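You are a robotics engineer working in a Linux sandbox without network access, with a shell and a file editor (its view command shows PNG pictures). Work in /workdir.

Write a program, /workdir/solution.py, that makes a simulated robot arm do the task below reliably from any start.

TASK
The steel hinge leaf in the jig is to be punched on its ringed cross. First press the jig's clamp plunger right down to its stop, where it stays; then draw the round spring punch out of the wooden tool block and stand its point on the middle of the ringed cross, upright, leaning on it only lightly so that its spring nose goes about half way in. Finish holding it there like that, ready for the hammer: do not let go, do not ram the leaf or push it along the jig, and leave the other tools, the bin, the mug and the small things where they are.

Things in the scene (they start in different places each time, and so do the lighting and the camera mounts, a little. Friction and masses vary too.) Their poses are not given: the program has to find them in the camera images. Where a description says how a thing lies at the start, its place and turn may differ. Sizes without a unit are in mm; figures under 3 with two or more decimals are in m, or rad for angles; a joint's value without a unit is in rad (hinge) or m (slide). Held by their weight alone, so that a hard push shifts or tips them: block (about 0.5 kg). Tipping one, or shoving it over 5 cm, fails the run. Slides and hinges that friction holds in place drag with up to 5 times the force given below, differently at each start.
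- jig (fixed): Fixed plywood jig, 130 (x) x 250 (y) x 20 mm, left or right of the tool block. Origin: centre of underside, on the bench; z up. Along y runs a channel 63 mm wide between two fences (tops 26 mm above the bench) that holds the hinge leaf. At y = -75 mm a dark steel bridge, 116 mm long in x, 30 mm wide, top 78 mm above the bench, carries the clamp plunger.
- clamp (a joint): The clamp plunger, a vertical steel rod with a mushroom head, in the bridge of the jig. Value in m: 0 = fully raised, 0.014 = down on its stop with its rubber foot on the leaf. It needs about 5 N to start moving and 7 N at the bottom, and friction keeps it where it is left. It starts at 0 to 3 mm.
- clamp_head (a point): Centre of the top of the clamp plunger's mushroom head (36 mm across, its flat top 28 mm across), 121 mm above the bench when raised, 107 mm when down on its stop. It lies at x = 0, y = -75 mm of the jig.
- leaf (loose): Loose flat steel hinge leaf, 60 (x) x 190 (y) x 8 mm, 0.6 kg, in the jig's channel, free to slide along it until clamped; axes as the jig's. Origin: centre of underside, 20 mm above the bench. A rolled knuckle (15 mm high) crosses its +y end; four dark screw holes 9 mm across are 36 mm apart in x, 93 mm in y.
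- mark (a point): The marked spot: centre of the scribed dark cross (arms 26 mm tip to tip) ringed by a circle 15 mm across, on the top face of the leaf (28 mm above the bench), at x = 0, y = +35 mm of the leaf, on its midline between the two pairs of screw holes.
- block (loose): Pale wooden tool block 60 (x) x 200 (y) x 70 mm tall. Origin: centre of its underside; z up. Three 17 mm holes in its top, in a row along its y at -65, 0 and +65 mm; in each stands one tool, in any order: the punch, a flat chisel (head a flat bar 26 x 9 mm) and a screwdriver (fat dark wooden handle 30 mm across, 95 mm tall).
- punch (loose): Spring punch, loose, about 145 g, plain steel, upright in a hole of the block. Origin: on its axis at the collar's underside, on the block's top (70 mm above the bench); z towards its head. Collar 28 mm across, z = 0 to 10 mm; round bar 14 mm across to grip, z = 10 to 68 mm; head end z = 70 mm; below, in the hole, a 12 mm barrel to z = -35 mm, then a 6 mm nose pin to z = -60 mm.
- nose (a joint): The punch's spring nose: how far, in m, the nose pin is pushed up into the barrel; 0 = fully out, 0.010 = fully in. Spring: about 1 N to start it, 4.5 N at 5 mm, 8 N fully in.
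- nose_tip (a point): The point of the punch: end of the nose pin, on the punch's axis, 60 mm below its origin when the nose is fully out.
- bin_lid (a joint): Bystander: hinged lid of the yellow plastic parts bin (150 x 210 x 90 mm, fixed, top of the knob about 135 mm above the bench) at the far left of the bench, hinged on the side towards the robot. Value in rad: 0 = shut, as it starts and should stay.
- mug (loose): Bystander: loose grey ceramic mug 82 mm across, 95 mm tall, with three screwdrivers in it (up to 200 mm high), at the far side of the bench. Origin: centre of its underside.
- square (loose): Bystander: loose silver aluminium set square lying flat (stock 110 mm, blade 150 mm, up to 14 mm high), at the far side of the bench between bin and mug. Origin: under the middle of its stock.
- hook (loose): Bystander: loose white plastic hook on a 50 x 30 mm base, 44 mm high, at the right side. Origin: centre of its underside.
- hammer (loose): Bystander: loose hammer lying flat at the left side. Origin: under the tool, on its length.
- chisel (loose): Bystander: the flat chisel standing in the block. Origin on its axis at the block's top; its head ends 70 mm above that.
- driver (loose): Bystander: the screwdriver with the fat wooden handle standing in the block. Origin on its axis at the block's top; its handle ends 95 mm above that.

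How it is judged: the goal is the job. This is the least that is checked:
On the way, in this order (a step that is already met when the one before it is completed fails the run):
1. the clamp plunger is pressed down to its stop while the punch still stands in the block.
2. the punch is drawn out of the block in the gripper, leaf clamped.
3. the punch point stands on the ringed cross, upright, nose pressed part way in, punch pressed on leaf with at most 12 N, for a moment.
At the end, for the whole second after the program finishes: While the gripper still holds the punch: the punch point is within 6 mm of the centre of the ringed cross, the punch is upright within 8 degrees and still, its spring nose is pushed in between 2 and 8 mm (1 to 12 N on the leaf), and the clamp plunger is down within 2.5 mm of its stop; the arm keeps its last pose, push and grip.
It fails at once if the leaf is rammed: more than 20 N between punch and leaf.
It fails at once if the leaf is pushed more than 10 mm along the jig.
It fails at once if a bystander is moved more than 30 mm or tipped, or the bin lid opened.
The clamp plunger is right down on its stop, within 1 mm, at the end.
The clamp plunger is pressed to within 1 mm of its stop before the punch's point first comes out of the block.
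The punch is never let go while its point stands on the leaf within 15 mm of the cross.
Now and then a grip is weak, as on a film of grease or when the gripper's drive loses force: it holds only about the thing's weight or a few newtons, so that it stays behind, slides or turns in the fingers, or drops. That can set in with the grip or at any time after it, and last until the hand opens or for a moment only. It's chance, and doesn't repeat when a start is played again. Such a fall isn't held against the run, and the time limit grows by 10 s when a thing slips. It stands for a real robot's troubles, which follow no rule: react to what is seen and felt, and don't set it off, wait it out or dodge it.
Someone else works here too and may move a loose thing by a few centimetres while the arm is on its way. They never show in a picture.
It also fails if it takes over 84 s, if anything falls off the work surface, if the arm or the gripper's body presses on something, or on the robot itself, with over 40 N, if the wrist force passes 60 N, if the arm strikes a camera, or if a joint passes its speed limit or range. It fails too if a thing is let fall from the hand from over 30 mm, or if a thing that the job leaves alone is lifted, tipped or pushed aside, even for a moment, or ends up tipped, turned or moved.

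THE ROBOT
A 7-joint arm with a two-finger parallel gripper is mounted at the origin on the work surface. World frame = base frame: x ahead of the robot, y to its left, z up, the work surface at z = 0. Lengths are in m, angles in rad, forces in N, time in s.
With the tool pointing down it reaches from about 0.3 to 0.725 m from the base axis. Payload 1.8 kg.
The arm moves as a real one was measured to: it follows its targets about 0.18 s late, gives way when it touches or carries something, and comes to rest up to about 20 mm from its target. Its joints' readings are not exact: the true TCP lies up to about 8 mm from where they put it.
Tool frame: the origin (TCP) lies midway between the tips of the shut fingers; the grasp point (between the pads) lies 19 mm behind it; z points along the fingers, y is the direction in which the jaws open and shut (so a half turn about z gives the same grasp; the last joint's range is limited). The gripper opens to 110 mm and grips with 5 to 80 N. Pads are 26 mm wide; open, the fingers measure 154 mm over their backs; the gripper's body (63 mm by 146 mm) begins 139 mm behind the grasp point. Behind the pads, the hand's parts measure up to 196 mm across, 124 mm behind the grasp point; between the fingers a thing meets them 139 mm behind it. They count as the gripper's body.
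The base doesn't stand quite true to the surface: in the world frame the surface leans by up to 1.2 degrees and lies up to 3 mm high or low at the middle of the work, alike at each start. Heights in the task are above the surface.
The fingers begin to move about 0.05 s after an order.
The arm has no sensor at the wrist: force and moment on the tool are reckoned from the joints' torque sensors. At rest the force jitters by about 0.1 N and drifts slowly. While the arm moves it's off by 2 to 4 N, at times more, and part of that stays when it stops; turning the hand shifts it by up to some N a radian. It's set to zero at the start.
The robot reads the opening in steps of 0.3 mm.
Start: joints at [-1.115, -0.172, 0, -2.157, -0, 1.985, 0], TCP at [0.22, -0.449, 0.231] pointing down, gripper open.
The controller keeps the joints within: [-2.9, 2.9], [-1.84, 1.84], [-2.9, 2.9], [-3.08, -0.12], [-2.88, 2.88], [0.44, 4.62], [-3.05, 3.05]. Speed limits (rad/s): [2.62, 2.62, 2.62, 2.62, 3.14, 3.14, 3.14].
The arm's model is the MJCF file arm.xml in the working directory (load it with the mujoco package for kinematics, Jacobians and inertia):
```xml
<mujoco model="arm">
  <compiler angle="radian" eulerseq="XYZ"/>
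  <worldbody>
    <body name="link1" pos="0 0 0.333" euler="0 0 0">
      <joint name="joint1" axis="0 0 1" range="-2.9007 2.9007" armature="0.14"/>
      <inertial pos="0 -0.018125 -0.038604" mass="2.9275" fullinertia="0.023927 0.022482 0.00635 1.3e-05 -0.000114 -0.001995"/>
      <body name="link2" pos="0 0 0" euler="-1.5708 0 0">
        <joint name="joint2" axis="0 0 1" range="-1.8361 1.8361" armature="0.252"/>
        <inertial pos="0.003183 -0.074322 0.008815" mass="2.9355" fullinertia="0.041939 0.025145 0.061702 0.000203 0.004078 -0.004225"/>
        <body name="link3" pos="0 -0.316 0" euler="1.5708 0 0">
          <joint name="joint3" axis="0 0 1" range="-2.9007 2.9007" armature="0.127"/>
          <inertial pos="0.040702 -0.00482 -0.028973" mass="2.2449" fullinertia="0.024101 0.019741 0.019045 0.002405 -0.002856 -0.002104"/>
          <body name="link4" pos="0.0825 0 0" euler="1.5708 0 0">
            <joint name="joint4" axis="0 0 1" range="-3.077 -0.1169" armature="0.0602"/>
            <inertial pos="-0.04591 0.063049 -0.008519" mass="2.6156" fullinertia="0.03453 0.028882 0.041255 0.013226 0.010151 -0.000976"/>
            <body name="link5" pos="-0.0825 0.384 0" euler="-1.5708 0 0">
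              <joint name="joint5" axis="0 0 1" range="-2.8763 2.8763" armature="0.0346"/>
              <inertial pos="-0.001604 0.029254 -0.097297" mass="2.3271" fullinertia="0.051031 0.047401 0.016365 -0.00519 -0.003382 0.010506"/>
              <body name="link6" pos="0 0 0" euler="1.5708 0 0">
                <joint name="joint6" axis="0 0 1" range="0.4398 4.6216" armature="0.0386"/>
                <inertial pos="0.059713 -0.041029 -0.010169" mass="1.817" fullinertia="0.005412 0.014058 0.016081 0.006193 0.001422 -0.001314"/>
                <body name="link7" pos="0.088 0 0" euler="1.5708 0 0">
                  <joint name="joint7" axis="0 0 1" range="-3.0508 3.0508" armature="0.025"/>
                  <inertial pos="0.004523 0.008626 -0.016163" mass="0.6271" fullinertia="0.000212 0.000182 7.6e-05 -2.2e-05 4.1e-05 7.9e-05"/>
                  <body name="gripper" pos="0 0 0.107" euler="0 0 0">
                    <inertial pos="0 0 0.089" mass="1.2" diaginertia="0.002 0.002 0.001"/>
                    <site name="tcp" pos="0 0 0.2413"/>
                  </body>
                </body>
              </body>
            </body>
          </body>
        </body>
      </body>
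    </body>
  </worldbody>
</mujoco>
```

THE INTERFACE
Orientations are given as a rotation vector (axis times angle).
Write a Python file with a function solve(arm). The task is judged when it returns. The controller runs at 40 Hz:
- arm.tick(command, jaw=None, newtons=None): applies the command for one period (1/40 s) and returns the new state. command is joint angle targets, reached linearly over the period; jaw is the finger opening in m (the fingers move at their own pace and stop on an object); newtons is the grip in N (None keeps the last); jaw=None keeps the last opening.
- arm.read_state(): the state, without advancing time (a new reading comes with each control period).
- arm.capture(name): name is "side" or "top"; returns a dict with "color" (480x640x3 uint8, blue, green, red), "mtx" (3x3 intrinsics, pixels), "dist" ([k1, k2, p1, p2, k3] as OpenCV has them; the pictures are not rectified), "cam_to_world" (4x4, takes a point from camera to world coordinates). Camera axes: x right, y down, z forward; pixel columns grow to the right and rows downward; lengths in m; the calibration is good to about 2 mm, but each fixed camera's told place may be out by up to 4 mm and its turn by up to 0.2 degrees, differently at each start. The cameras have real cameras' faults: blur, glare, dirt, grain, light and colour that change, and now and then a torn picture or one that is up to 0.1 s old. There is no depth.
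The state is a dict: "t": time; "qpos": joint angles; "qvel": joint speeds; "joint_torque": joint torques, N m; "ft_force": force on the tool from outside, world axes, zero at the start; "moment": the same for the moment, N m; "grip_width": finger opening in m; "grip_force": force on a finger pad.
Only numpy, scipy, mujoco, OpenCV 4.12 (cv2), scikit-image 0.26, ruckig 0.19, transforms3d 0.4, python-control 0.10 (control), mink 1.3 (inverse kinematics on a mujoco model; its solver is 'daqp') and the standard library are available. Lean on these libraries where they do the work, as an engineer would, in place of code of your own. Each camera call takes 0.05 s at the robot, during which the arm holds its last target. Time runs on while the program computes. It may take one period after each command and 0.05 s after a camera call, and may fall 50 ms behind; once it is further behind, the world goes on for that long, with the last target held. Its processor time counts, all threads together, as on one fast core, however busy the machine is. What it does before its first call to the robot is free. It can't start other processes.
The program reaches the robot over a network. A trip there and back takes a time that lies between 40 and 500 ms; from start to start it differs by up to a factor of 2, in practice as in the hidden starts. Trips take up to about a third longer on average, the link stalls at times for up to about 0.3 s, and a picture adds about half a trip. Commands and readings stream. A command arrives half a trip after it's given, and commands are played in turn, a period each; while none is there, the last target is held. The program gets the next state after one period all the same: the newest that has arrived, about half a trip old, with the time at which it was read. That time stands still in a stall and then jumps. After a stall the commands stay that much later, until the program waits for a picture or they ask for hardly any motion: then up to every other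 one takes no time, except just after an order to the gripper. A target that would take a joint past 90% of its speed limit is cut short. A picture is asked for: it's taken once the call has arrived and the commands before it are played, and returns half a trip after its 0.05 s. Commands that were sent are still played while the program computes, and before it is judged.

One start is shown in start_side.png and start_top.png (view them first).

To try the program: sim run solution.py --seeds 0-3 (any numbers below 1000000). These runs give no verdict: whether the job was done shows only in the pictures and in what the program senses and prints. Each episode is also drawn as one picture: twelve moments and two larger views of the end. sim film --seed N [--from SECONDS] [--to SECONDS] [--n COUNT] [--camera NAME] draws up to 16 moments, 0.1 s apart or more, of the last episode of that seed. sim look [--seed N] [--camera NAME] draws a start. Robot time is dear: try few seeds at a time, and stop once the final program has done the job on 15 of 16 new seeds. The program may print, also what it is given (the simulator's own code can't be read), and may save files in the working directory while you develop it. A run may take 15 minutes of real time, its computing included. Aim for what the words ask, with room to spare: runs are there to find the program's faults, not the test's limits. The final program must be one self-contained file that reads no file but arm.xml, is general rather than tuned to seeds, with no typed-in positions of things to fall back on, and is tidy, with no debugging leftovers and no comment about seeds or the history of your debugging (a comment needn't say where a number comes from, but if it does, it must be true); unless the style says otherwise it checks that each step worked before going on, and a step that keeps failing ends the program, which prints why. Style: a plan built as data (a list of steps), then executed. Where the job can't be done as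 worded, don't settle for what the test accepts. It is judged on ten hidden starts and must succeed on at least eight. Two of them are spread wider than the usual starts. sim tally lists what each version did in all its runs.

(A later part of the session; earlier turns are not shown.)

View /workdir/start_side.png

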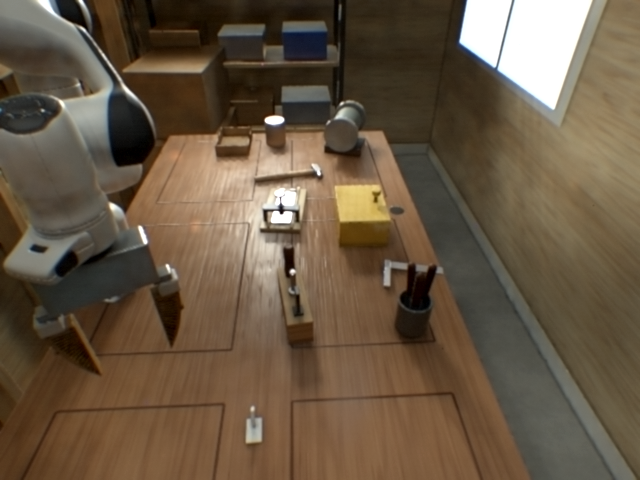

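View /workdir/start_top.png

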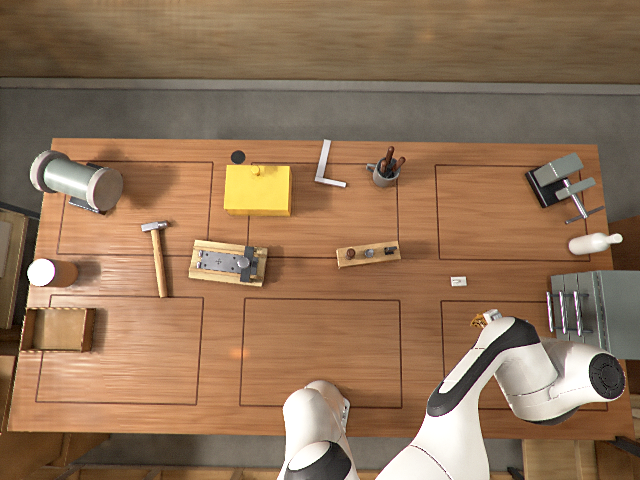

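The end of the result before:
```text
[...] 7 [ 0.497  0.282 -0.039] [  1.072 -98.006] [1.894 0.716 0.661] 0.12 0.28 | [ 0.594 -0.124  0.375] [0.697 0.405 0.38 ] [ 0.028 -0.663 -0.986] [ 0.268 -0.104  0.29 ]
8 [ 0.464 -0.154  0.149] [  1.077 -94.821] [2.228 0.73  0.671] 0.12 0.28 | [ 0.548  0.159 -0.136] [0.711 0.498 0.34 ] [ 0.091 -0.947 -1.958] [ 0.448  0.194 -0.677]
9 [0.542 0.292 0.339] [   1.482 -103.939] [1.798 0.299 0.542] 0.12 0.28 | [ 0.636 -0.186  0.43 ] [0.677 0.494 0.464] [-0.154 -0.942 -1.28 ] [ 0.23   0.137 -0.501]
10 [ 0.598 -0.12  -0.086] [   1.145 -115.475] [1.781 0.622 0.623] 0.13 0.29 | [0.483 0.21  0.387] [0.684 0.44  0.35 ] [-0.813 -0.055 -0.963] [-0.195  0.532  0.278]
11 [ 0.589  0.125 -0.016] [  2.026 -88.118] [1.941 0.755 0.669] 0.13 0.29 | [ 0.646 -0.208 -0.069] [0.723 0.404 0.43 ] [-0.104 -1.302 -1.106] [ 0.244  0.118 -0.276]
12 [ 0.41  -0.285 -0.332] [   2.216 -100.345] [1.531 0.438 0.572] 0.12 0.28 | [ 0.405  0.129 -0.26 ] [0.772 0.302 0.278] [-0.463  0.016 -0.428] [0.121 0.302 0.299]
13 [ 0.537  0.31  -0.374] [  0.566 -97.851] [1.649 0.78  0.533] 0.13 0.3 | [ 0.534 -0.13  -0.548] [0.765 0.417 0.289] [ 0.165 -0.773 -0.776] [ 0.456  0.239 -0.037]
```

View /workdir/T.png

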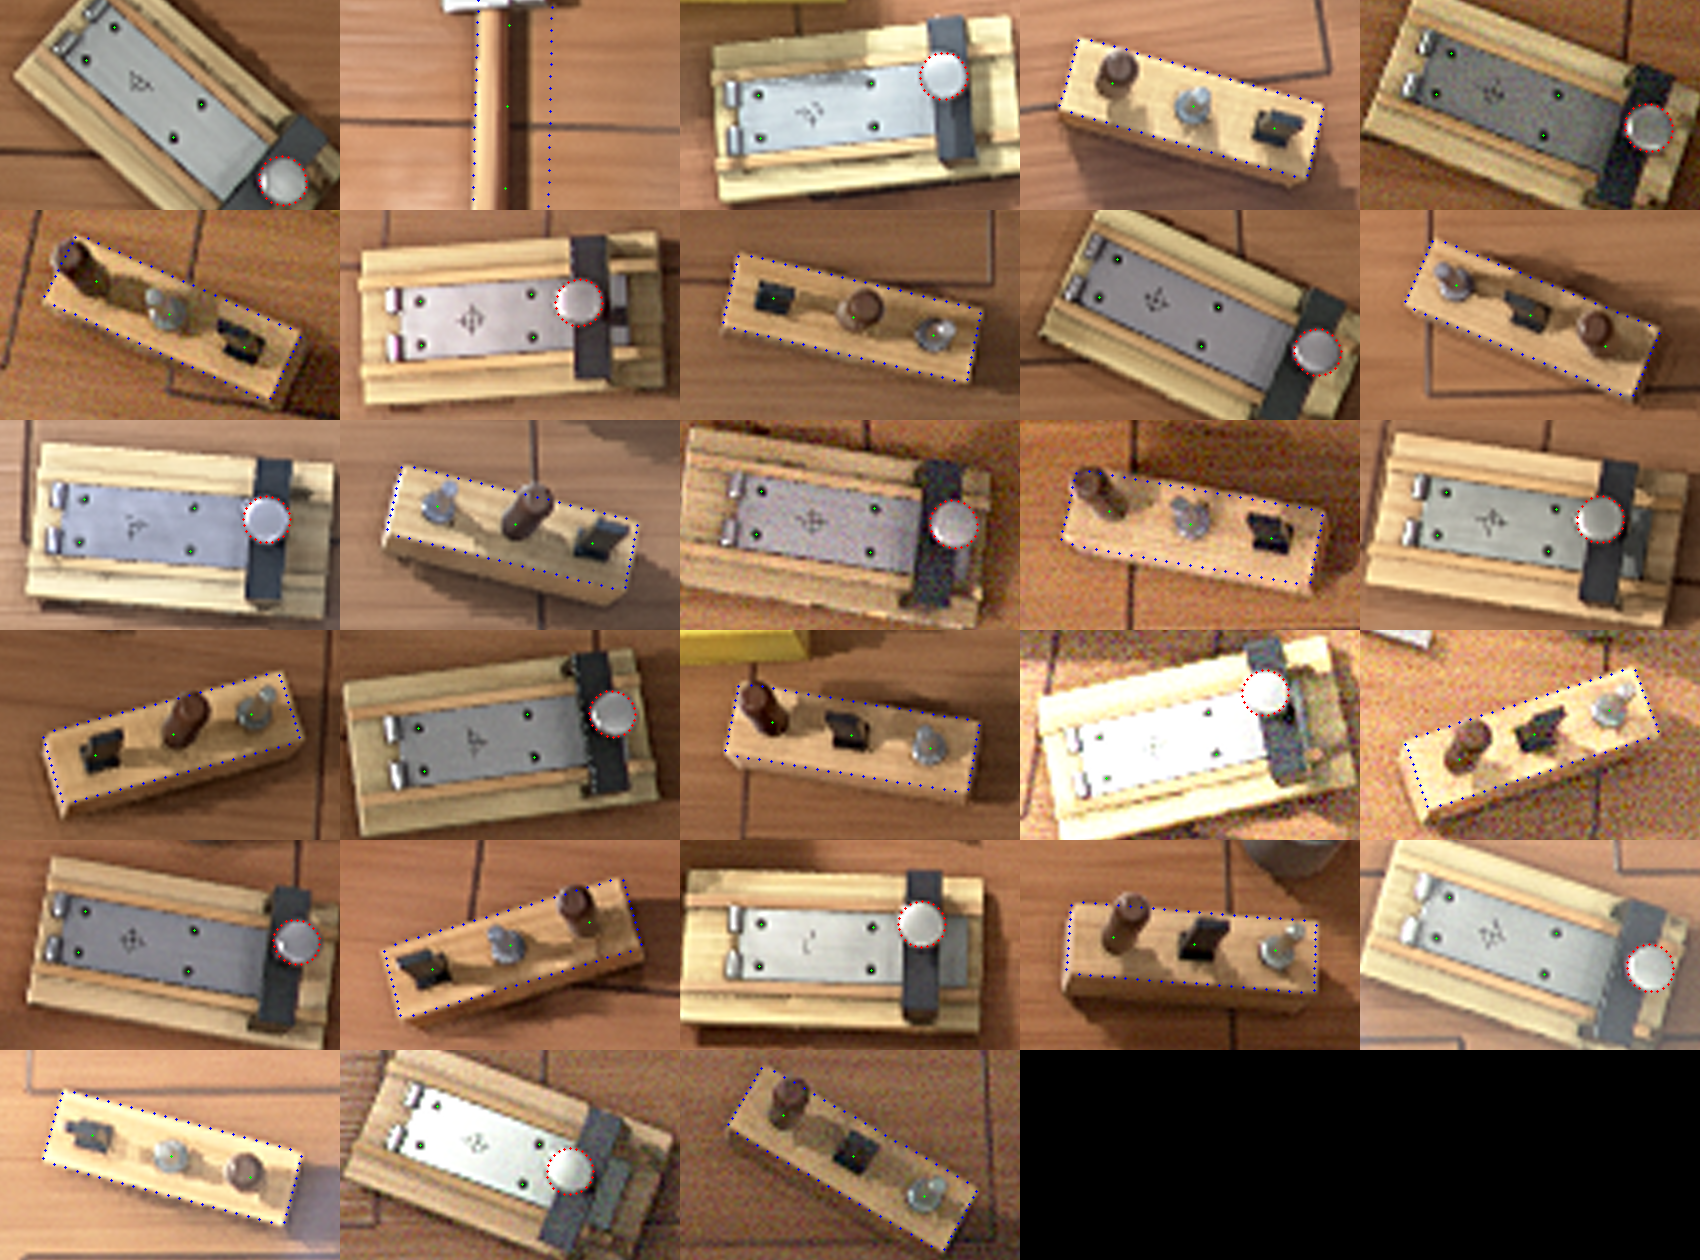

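```bash
cd /workdir; cat > mot.py <<'E'
import mujoco, pickle, os
from scipy.spatial.transform import Rotation as Rot
DT=1/40
class Kin:
    def __init__(s):
        s.m=mujoco.MjModel.from_xml_path('arm.xml'); s.d=mujoco.MjData(s.m)
    def fk(s,q):
        s.d.qpos[:]=q; mujoco.mj_kinematics(s.m,s.d); return s.d.site_xpos[0].copy(),s.d.site_xmat[0].reshape(3,3).copy()
    def jac(s,q):
        s.fk(q); mujoco.mj_comPos(s.m,s.d); J=np.zeros((6,7)); mujoco.mj_jacSite(s.m,s.d,J[:3],J[3:],0); return J
    def ik(s,p,R,q,n=4):
        q=q.copy()
        for _ in range(n):
            p0,R0=s.fk(q); e=np.r_[p-p0,Rot.from_matrix(R@R0.T).as_rotvec()]
            J=s.jac(q); idx=[0,1,3,4,5,6]; q[idx]+=np.linalg.solve(J[:,idx],e)
        q[2]=0
        return q
def down(a): 
    c,s=np.cos(a),np.sin(a); return np.array([[c,s,0],[s,-c,0],[0,0,-1.]])
class Bot:
    def __init__(s,arm):
        s.arm=arm; s.k=Kin(); s.st=arm.read_state(); s.q=s.st['qpos'].copy(); s.p,R=s.k.fk(s.q); s.a=np.arctan2(R[1,0],R[0,0]); s.bias=np.zeros(7); s.log=[]; s.hist=[s.q]*9; s.tag=''; s.pics=[]
    def tick(s,ki=0,jaw=None,n=None,free=None):
        s.q=s.k.ik(s.p,down(s.a),s.q,2); s.hist=s.hist[1:]+[s.q]
        e=s.hist[0]-s.st['qpos']
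        if free is not None:
            J=s.k.jac(s.q); t=J@e; t[:3]-=free*(free@t[:3]); e=np.linalg.pinv(J)@t
        s.bias+=ki*DT*e
        s.st=s.arm.tick(s.q+s.bias,jaw,n); s.pos,R=s.k.fk(s.st['qpos'])
        s.log.append(dict(s.st,des=s.p.copy(),pos=s.pos,R=R,cmd=s.q+s.bias,qd=s.q,cpos=s.k.fk(s.q+s.bias)[0],tag=s.tag))
    def move(s,p,a,T,ki=0):
        p0,a0=s.p.copy(),s.a; n=int(T/DT)
        for i in range(1,n+1):
            u=i/n; u=u**3*(10-15*u+6*u*u); s.p=p0+u*(np.array(p)-p0); s.a=a0+u*(a-a0); s.tick(ki)
    def wait(s,T,ki=0,**k):
        for i in range(int(T/DT)): s.tick(ki,**k)
    def snap(s):
        s.pics.append((s.tag,s.st,s.arm.capture('top'),s.arm.capture('side')))
    def save(s,n):
        k=len([f for f in os.listdir('d') if f.startswith(n)]); pickle.dump((s.log,s.pics),open(f'd/{n}{k}.pkl','wb'))
E
cat > e1.py <<'E'
def solve(arm):
    b=Bot(arm)
    try: run(b)
    finally: b.save('a')
def run(b):
    arm=b.arm
    v=View([arm.capture('top') for i in range(3)]); leaf,h,_=find_jig(v); print(leaf,h,b.a); b.snap()
    b.tag='go'; b.tick(jaw=0,n=40); b.move([.38,-.2,.28],0,1.5); b.move([*h,.25],0,2); b.move([*h,.145],0,1); b.wait(1); b.tag='settle'; b.wait(2,2.); b.snap()
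    b.tag='press'; f0=b.st['ft_force'].copy(); z=np.array([0,0,1.])
    while b.st['ft_force'][2]-f0[2]<40 and b.p[2]>.03:
        b.p[2]-=.012*DT; b.tick(2.,free=z)
    b.wait(.7); b.snap(); z0=b.pos[2]; print('z',z0,b.pos)
    b.tag='up'; b.move([*h,.15],0,1.2); b.wait(.6,jaw=.06)
    for a in(0,np.pi/2,-np.pi/4):
        b.tag='to'; b.move([*h,z0+.025],a,1.3); b.move([*h,z0-.018],a,1); b.wait(1.2,2.); b.snap()
        b.tag='pinch'; print('before',b.pos,b.st['ft_force'])
        for w in np.arange(.06,.028,-.02*DT): b.tick(jaw=w,n=40)
        b.wait(.8); print('after',a,b.pos,b.pos[:2]-h,b.st['grip_width'],b.st['ft_force'],b.st['grip_force']); b.snap()
        b.wait(.6,jaw=.06); b.move([*h,z0+.025],a,.7)
E
cat vis.py mot.py e1.py > x.py; sim run x.py --seeds 1-2
cat > pl.py <<'E'
import pickle,sys,numpy as np,cv2
def plot(series,t,W=1700,H=190):
    out=[]
    for name,y in series:
        y=np.array(y,float).reshape(len(t),-1); im=np.full((H,W,3),255,'u1'); lo,hi=y.min(),y.max()+1e-9
        X=lambda t_:(t_-t[0])/(t[-1]-t[0])*(W-60)+55; Y=lambda v:H-8-(v-lo)/(hi-lo)*(H-16)
        for g in np.linspace(lo,hi,6): cv2.line(im,(55,int(Y(g))),(W,int(Y(g))),(220,)*3); cv2.putText(im,'%.1f'%g,(0,int(Y(g))+4),0,.4,(0,0,0))
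        for g in range(int(t[0])+1,int(t[-1])+1): cv2.line(im,(int(X(g)),0),(int(X(g)),H),(220,)*3); cv2.putText(im,str(g),(int(X(g)),H-2),0,.35,(0,0,0))
        for j in range(y.shape[1]): cv2.polylines(im,[np.stack([X(t),Y(y[:,j])],1).astype('i4')],False,[(0,0,255),(0,160,0),(255,0,0),(0,0,0),(200,0,200),(0,160,200),(160,160,0)][j],1,cv2.LINE_AA)
        cv2.putText(im,name,(70,14),0,.5,(0,0,0)); out.append(im)
    cv2.imwrite('P.png',np.vstack(out))
if __name__=='__main__':
    L=pickle.load(open(sys.argv[1],'rb'))[0]; a,b=float(sys.argv[2]),float(sys.argv[3]); L=[l for l in L if a<l['t']<b]
    g=lambda k:np.array([l[k] for l in L])
    plot([('pos-des',np.clip((g('pos')-g('des'))*1e3,-15,15)),('cmd-pos',np.clip((g('cpos')-g('pos'))*1e3,-50,50)),('z',np.clip(np.c_[g('pos')[:,2],g('des')[:,2]]*1e3,0,160)),('F',g('ft_force')),('F small',np.clip(g('ft_force'),-8,8)),('grip',np.c_[g('grip_width')*1e3,g('grip_force')]),('tilt deg',np.degrees(g('R')[:,:2,2]))],g('t'))
E
python pl.py d/a0.pkl 3 50
```

View /workdir/P.png

```text
seed 1: ran (45.06 s, 0.2 s of it while the program computed)
  peaks (forces smoothed over 0.04 s; joint_speed as a share of its limit): {'wrist_N': 40.08, 'joint_speed': 0.72}
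  printed:
    [ 0.5357306   0.24865981 -0.01898958] [0.53559712 0.13454958] -1.1149924986271431
    z 0.10447596746914542 [0.53550548 0.1347163  0.10447597]
    before [0.53444945 0.13377123 0.08568419] [0.34501384 5.03211156 0.23981815]
    after 0 [0.53786273 0.13101387 0.08576607] [ 0.00226562 -0.00353571] 0.031236 [-2.10400223  3.33242997  2.42487275] 40.00011284141692
    before [0.53669754 0.13591827 0.0842938 ] [-3.15259777  8.97366393 -0.46654119]
    after 1.5707963267948966 [0.54409127 0.13570988 0.08848799] [0.00849416 0.0011603 ] 0.031236 [-1.19439494  7.98266898 -2.17465264] 40.55389013777585
    before [0.53422797 0.13384152 0.08548736] [0.32276913 2.08600382 0.92026399]
    after -0.7853981633974483 [0.53878732 0.13604887 0.08588965] [0.0031902  0.00149929] 0.031236 [-0.71955694  2.87036726  2.34577103] 40.000030303804124
seed 2: ran (45.42 s, 0.12 s of it while the program computed)
  peaks (forces smoothed over 0.04 s; joint_speed as a share of its limit): {'wrist_N': 40.03, 'joint_speed': 0.72}
  printed:
    [ 0.51840878 -0.15430377 -0.22677965] [ 0.49595502 -0.25839481] -1.1149717544384166
    z 0.10720724055325648 [ 0.49593181 -0.25832876  0.10720724]
    before [ 0.49462345 -0.25790284  0.08830528] [-1.48749437  2.07309381  1.73840007]
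    after 0 [ 0.49755487 -0.26399916  0.08880606] [ 0.00159985 -0.00560434] 0.031236 [-0.33925782 -0.82775584  1.59110786] 40.41617376474278
    before [ 0.49848923 -0.25977813  0.08366305] [-1.1914456   1.28022606  0.8090522 ]
    after 1.5707963267948966 [ 0.49893083 -0.25620399  0.08857676] [0.00297581 0.00219083] 0.031236 [-1.94240025  1.0755509  -1.11836828] 40.599642173147004
    before [ 0.49369132 -0.25819218  0.08489013] [-1.01499399 -0.29503953 -1.03011345]
    after -0.7853981633974483 [ 0.49899376 -0.26394318  0.08769564] [ 0.00303874 -0.00554836] 0.031236 [-2.91582575  0.51432084  0.01428128] 40.00001206570232
seed 1 drawn, picture: /workdir/pics/film_16_1.png
seed 2 drawn, picture: /workdir/pics/film_16_2.png
2 run
```

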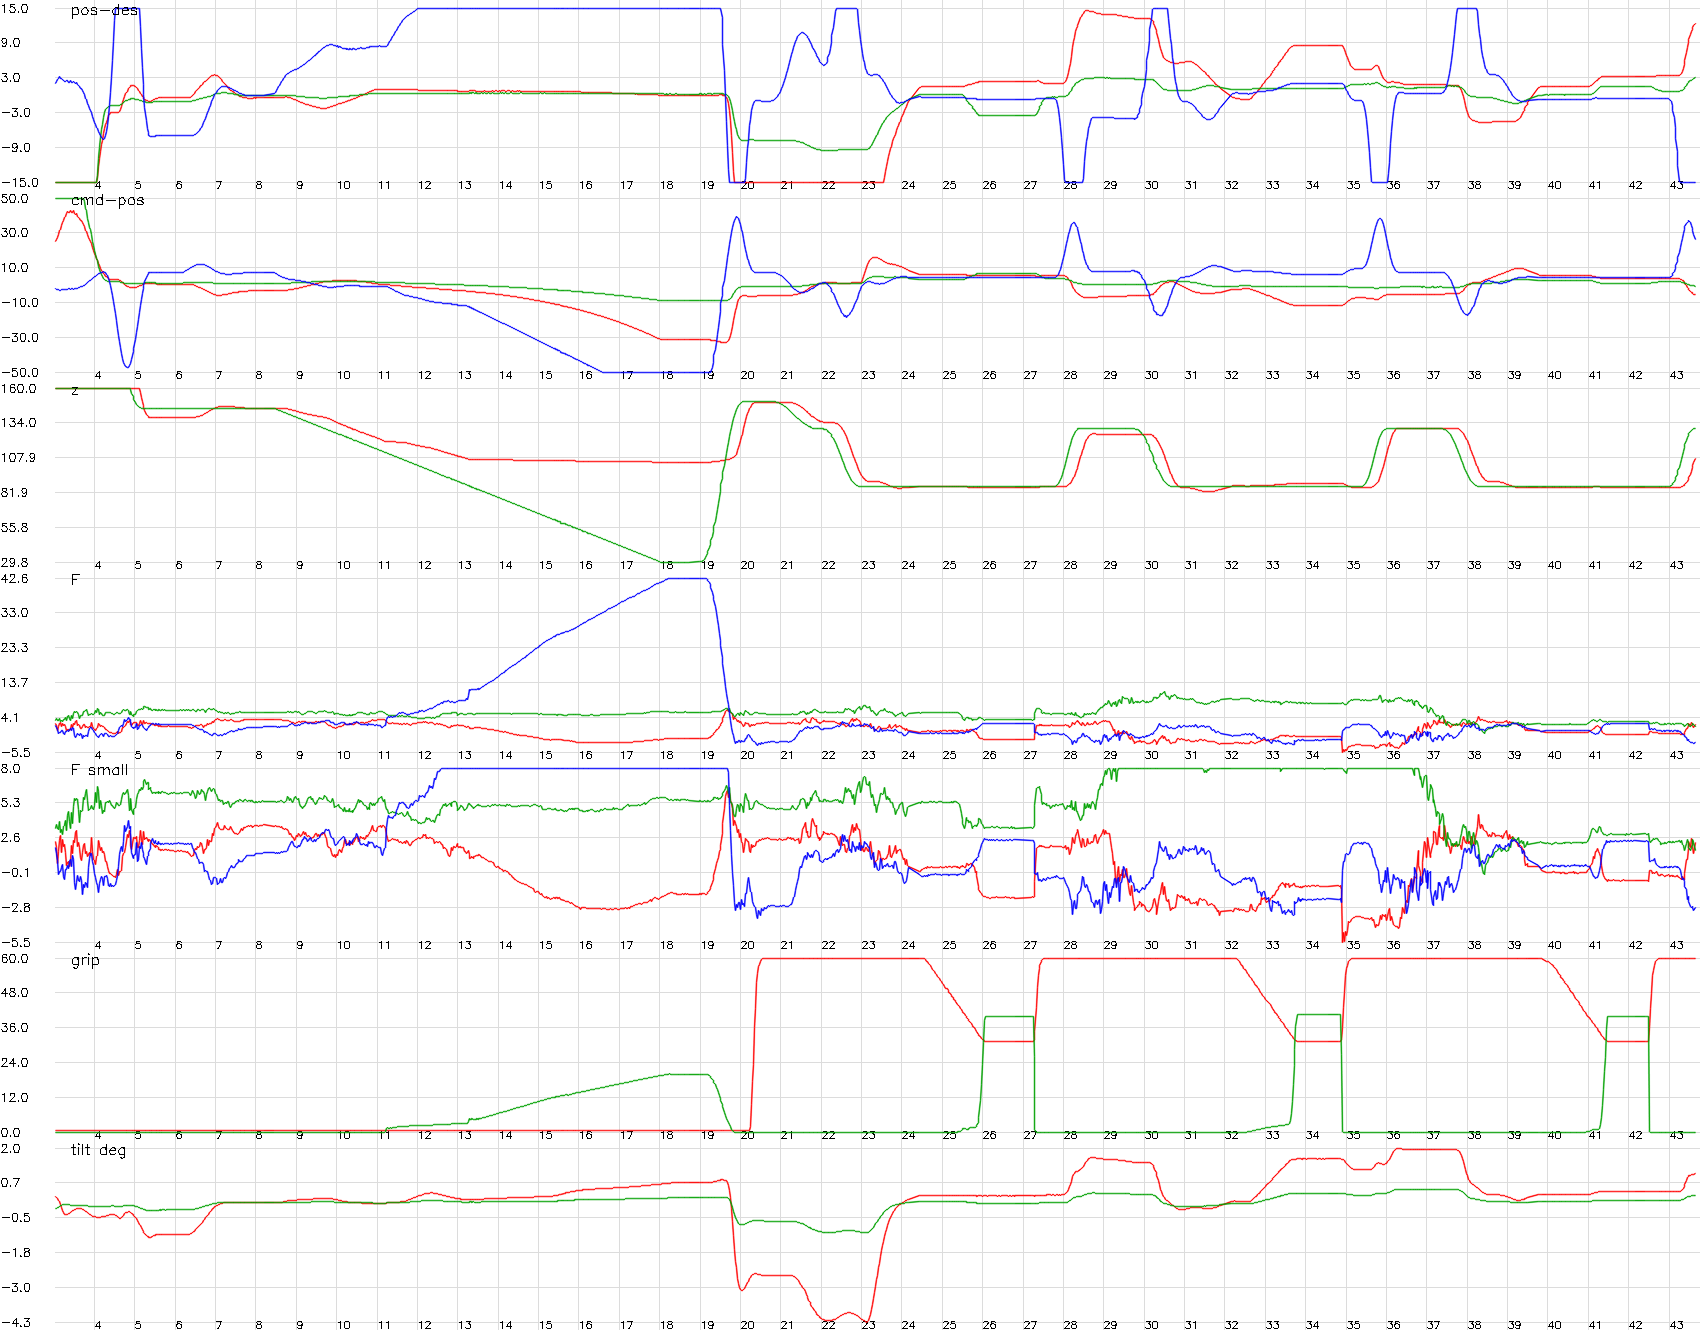

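View /workdir/pics/film_16_1.png

```bash
cd /workdir; python - <<'E'
import pickle,numpy as np,cv2
np.set_printoptions(precision=2,suppress=True,linewidth=200)
R=[]
for k in (0,1):
    L,P=pickle.load(open(f'd/a{k}.pkl','rb'))
    for i in (1,2,4,6):
        R.append(np.vstack([P[i][2]['color'][100:400,100:540],cv2.resize(P[i][3]['color'][70:370,130:460] if k else P[i][3]['color'][90:290,190:410],(440,400),interpolation=cv2.INTER_CUBIC)]))
cv2.imwrite('T.png',np.vstack([np.hstack(R[:4]),np.hstack(R[4:])]))
L,P=pickle.load(open(f'd/a0.pkl','rb'))
for a,b,s in((10.9,14,4),(32,34,2)):
  for l in [l for l in L if a<l['t']<b][::s]: print('%.2f'%l['t'],l['pos']*1e3,l['ft_force'],'%.2f %.3f'%(l['grip_width']*1e3,l['grip_force']))
for t in(6,8,18.5,21,24.3,29.5,32,36.5):
    l=min(L,key=lambda l:abs(l['t']-t)); print(t,(l['cmd']-l['qpos'])*1e3,l['qpos'])
E
```

View /workdir/T.png

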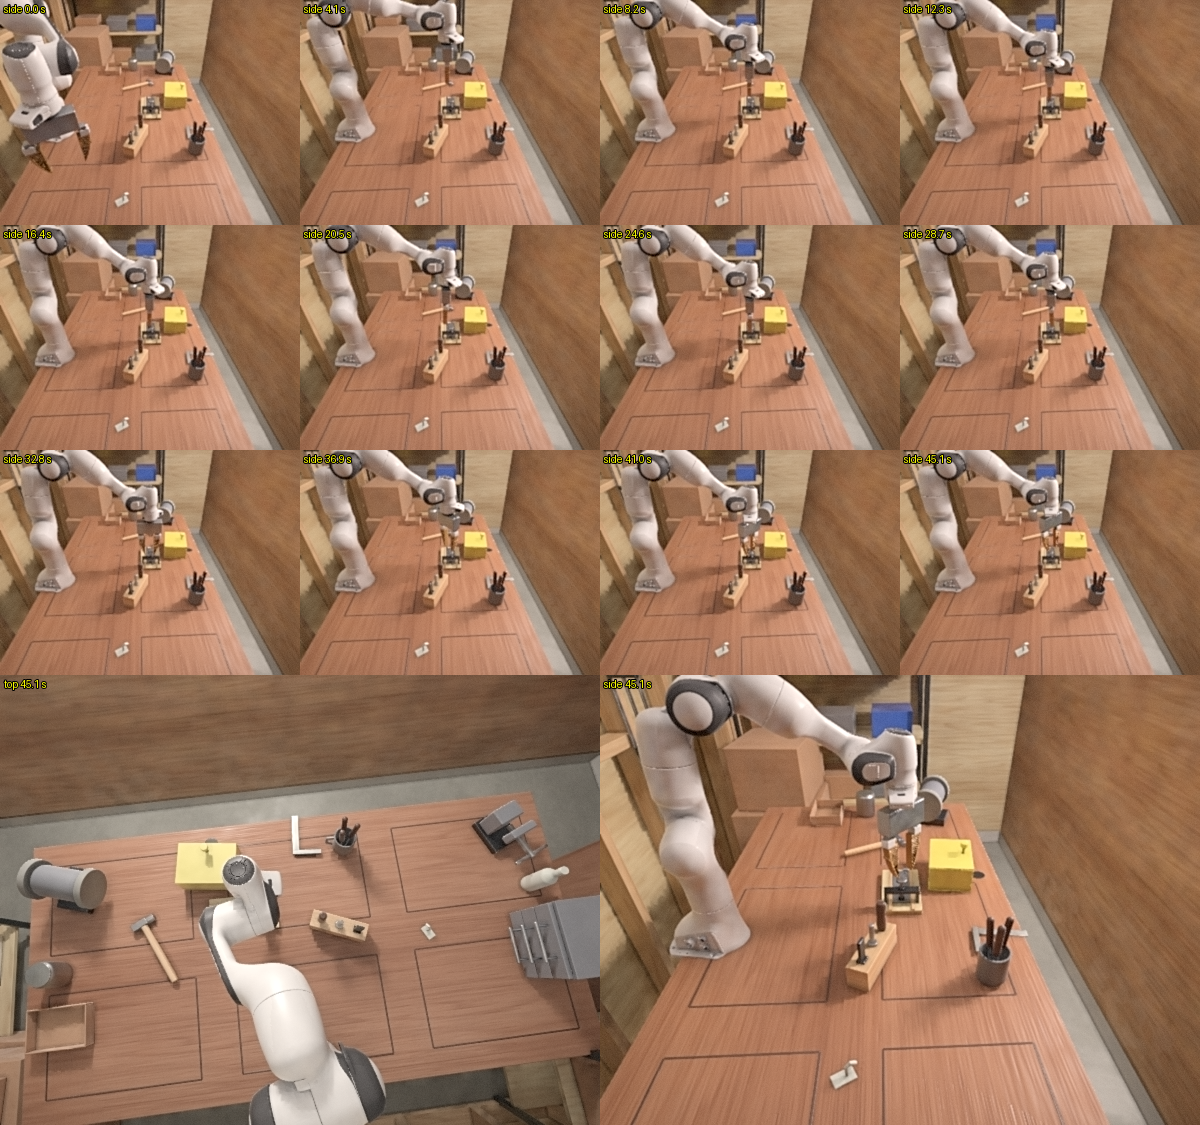

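```text
10.91 [536.41 134.8  123.62] [3.14 5.21 2.08] 0.55 0.000
11.01 [536.57 134.86 122.46] [3.36 5.31 1.88] 0.55 0.000
11.11 [536.59 134.86 121.23] [3.36 5.75 1.32] 0.55 0.000
11.21 [536.48 134.82 120.  ] [3.28 5.08 1.8 ] 0.55 0.112
11.30 [536.58 134.85 119.65] [2.33 4.46 4.12] 0.55 1.297
11.41 [536.56 134.86 119.62] [2.42 4.58 4.23] 0.55 1.481
11.51 [536.59 134.88 119.57] [2.41 4.43 4.87] 0.55 1.775
11.61 [536.6  134.85 119.43] [2.2  4.52 5.28] 0.55 1.971
11.70 [536.57 134.87 119.07] [2.1  4.3  5.19] 0.55 2.012
11.81 [536.54 134.88 118.36] [1.99 4.25 4.96] 0.55 2.077
11.90 [536.52 134.86 117.7 ] [2.28 3.99 5.24] 0.55 2.134
12.01 [536.47 134.88 116.98] [2.53 3.84 5.41] 0.55 2.196
12.10 [536.44 134.87 116.41] [2.57 3.69 5.82] 0.55 2.243
12.21 [536.41 134.87 115.84] [2.82 3.96 5.93] 0.55 2.294
12.30 [536.38 134.88 115.31] [2.59 4.07 6.62] 0.55 2.344
12.41 [536.38 134.86 114.53] [2.43 3.93 6.75] 0.55 2.418
12.51 [536.35 134.86 113.66] [2.24 4.35 7.71] 0.55 2.497
12.61 [536.34 134.89 112.72] [2.05 4.84 8.11] 0.55 2.581
12.70 [536.33 134.87 111.84] [1.73 5.23 8.47] 0.55 2.657
12.81 [536.32 134.85 110.83] [1.28 5.26 8.18] 0.55 2.745
12.90 [536.3  134.87 110.  ] [1.93 5.42 8.22] 0.55 2.818
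13.00 [536.28 134.86 109.11] [1.95 4.7  8.57] 0.55 2.897
13.11 [536.26 134.86 108.13] [1.86 5.03 8.65] 0.55 2.983
13.21 [536.25 134.87 107.24] [1.39 4.85 9.19] 0.55 3.062
13.30 [536.3  134.89 106.69] [ 0.99  5.15 11.62] 0.55 4.438
13.40 [536.3  134.89 106.68] [ 1.1   4.85 11.76] 0.55 4.397
13.51 [536.27 134.89 106.66] [ 1.2   5.13 11.97] 0.55 4.458
13.61 [536.26 134.89 106.58] [ 1.06  5.02 12.55] 0.55 4.859
13.71 [536.27 134.89 106.52] [ 0.87  5.04 13.26] 0.55 5.242
13.81 [536.27 134.88 106.46] [ 0.77  5.04 13.9 ] 0.55 5.660
13.90 [536.28 134.87 106.4 ] [ 0.45  5.17 14.53] 0.55 6.029
32.16 [535.34 135.58  86.58] [-3.04  9.22 -0.97] 60.01 0.000
32.22 [535.17 135.55  86.76] [-3.13  9.01 -0.99] 60.01 0.000
32.26 [535.07 135.52  86.83] [-2.91  8.92 -1.06] 60.01 0.000
32.31 [534.98 135.5   86.82] [-2.98  9.   -0.87] 59.46 0.000
32.36 [534.93 135.48  86.79] [-3.1   9.1  -0.83] 58.64 0.000
32.42 [534.84 135.48  86.73] [-3.03  9.22 -0.73] 57.54 0.000
32.47 [534.8  135.45  86.69] [-3.02  9.19 -0.55] 56.44 0.000
32.51 [534.76 135.46  86.66] [-3.15  9.23 -0.5 ] 55.90 0.000
32.57 [534.76 135.44  86.65] [-3.17  9.16 -0.61] 54.80 0.002
32.62 [534.78 135.45  86.65] [-3.04  9.14 -0.54] 53.70 0.183
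32.66 [535.04 135.52  86.73] [-2.62  9.09 -0.85] 52.88 0.333
32.71 [535.45 135.62  86.84] [-2.98  8.81 -0.51] 51.79 0.437
32.77 [535.86 135.68  86.92] [-3.13  8.59 -0.89] 50.69 0.618
32.82 [536.28 135.67  87.02] [-2.76  8.99 -1.68] 49.87 0.765
32.86 [536.63 135.63  87.06] [-2.52  8.59 -1.61] 48.77 0.930
32.92 [537.15 135.6   87.09] [-2.09  8.7  -2.  ] 47.68 1.066
32.97 [537.6  135.61  87.11] [-2.17  8.78 -1.64] 46.85 1.239
33.02 [538.07 135.64  87.14] [-2.31  8.37 -1.98] 45.76 1.385
33.07 [538.56 135.63  87.19] [-2.29  8.57 -2.07] 44.66 1.557
33.12 [539.01 135.63  87.2 ] [-2.16  8.25 -2.98] 43.84 1.696
33.17 [539.49 135.64  87.26] [-2.06  8.49 -2.63] 42.74 1.793
33.22 [540.   135.66  87.39] [-1.9   8.3  -2.42] 41.65 1.887
33.27 [540.47 135.66  87.51] [-1.54  8.45 -2.55] 40.83 1.987
33.32 [540.96 135.66  87.64] [-1.4   8.32 -2.39] 39.73 2.085
33.37 [541.45 135.67  87.78] [-1.09  8.05 -2.61] 38.91 2.200
33.42 [541.94 135.69  87.9 ] [-0.93  8.01 -3.27] 37.81 2.300
33.47 [542.43 135.7   88.03] [-1.06  8.2  -3.09] 36.72 2.401
33.51 [542.84 135.7   88.15] [-0.99  8.43 -3.29] 35.89 2.574
33.57 [543.39 135.72  88.29] [-1.01  8.1  -2.99] 34.80 2.615
33.62 [543.82 135.71  88.41] [-1.1   8.34 -3.19] 33.70 3.945
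33.67 [544.01 135.72  88.47] [-1.11  8.2  -3.41] 32.88 10.637
33.72 [544.06 135.72  88.48] [-0.95  8.11 -3.38] 32.06 22.975
33.76 [544.07 135.7   88.48] [-1.17  8.03 -2.54] 31.51 36.356
33.82 [544.1  135.72  88.5 ] [-1.19  8.06 -2.05] 31.24 40.565
33.87 [544.09 135.7   88.49] [-1.21  8.06 -2.21] 31.24 40.561
33.92 [544.08 135.71  88.49] [-1.25  8.06 -2.18] 31.24 40.558
33.97 [544.1  135.72  88.49] [-1.19  7.97 -2.23] 31.24 40.555
6 [  7.41 -24.17  -5.5  -16.42  -0.01  12.35  21.22] [ 0.24  0.08  0.01 -2.1  -0.    2.16  0.22]
8 [ 14.98 -36.45 -11.53 -31.97  -0.06  18.1   20.77] [ 0.25  0.06 -0.   -2.12 -0.    2.18  0.25]
18.5 [ 10.9   83.05 -12.03 -68.55   0.66  79.58   0.03] [ 0.25  0.1  -0.   -2.18  0.    2.29  0.25]
21 [ 10.88 -12.2  -10.22   2.6    0.65 -27.08   0.02] [ 0.25  0.01 -0.   -2.15  0.    2.12  0.25]
24.3 [ 8.65  7.19 -5.46 19.58  0.62  1.07 -2.36] [ 0.25  0.14 -0.   -2.18  0.    2.32  0.25]
29.5 [   2.25  -17.97    0.87    1.77    0.68  -30.82 -349.86] [ 0.25  0.1  -0.01 -2.12 -0.    2.25 -0.91]
32 [-15.76 -48.33  14.92 -41.74   0.76  19.46 -16.04] [ 0.25  0.15 -0.01 -2.17 -0.    2.32 -1.32]
36.5 [-11.94 -16.07  11.98   2.76   0.77 -28.82 479.44] [ 0.25  0.06 -0.   -2.17 -0.    2.26 -1.21]
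```

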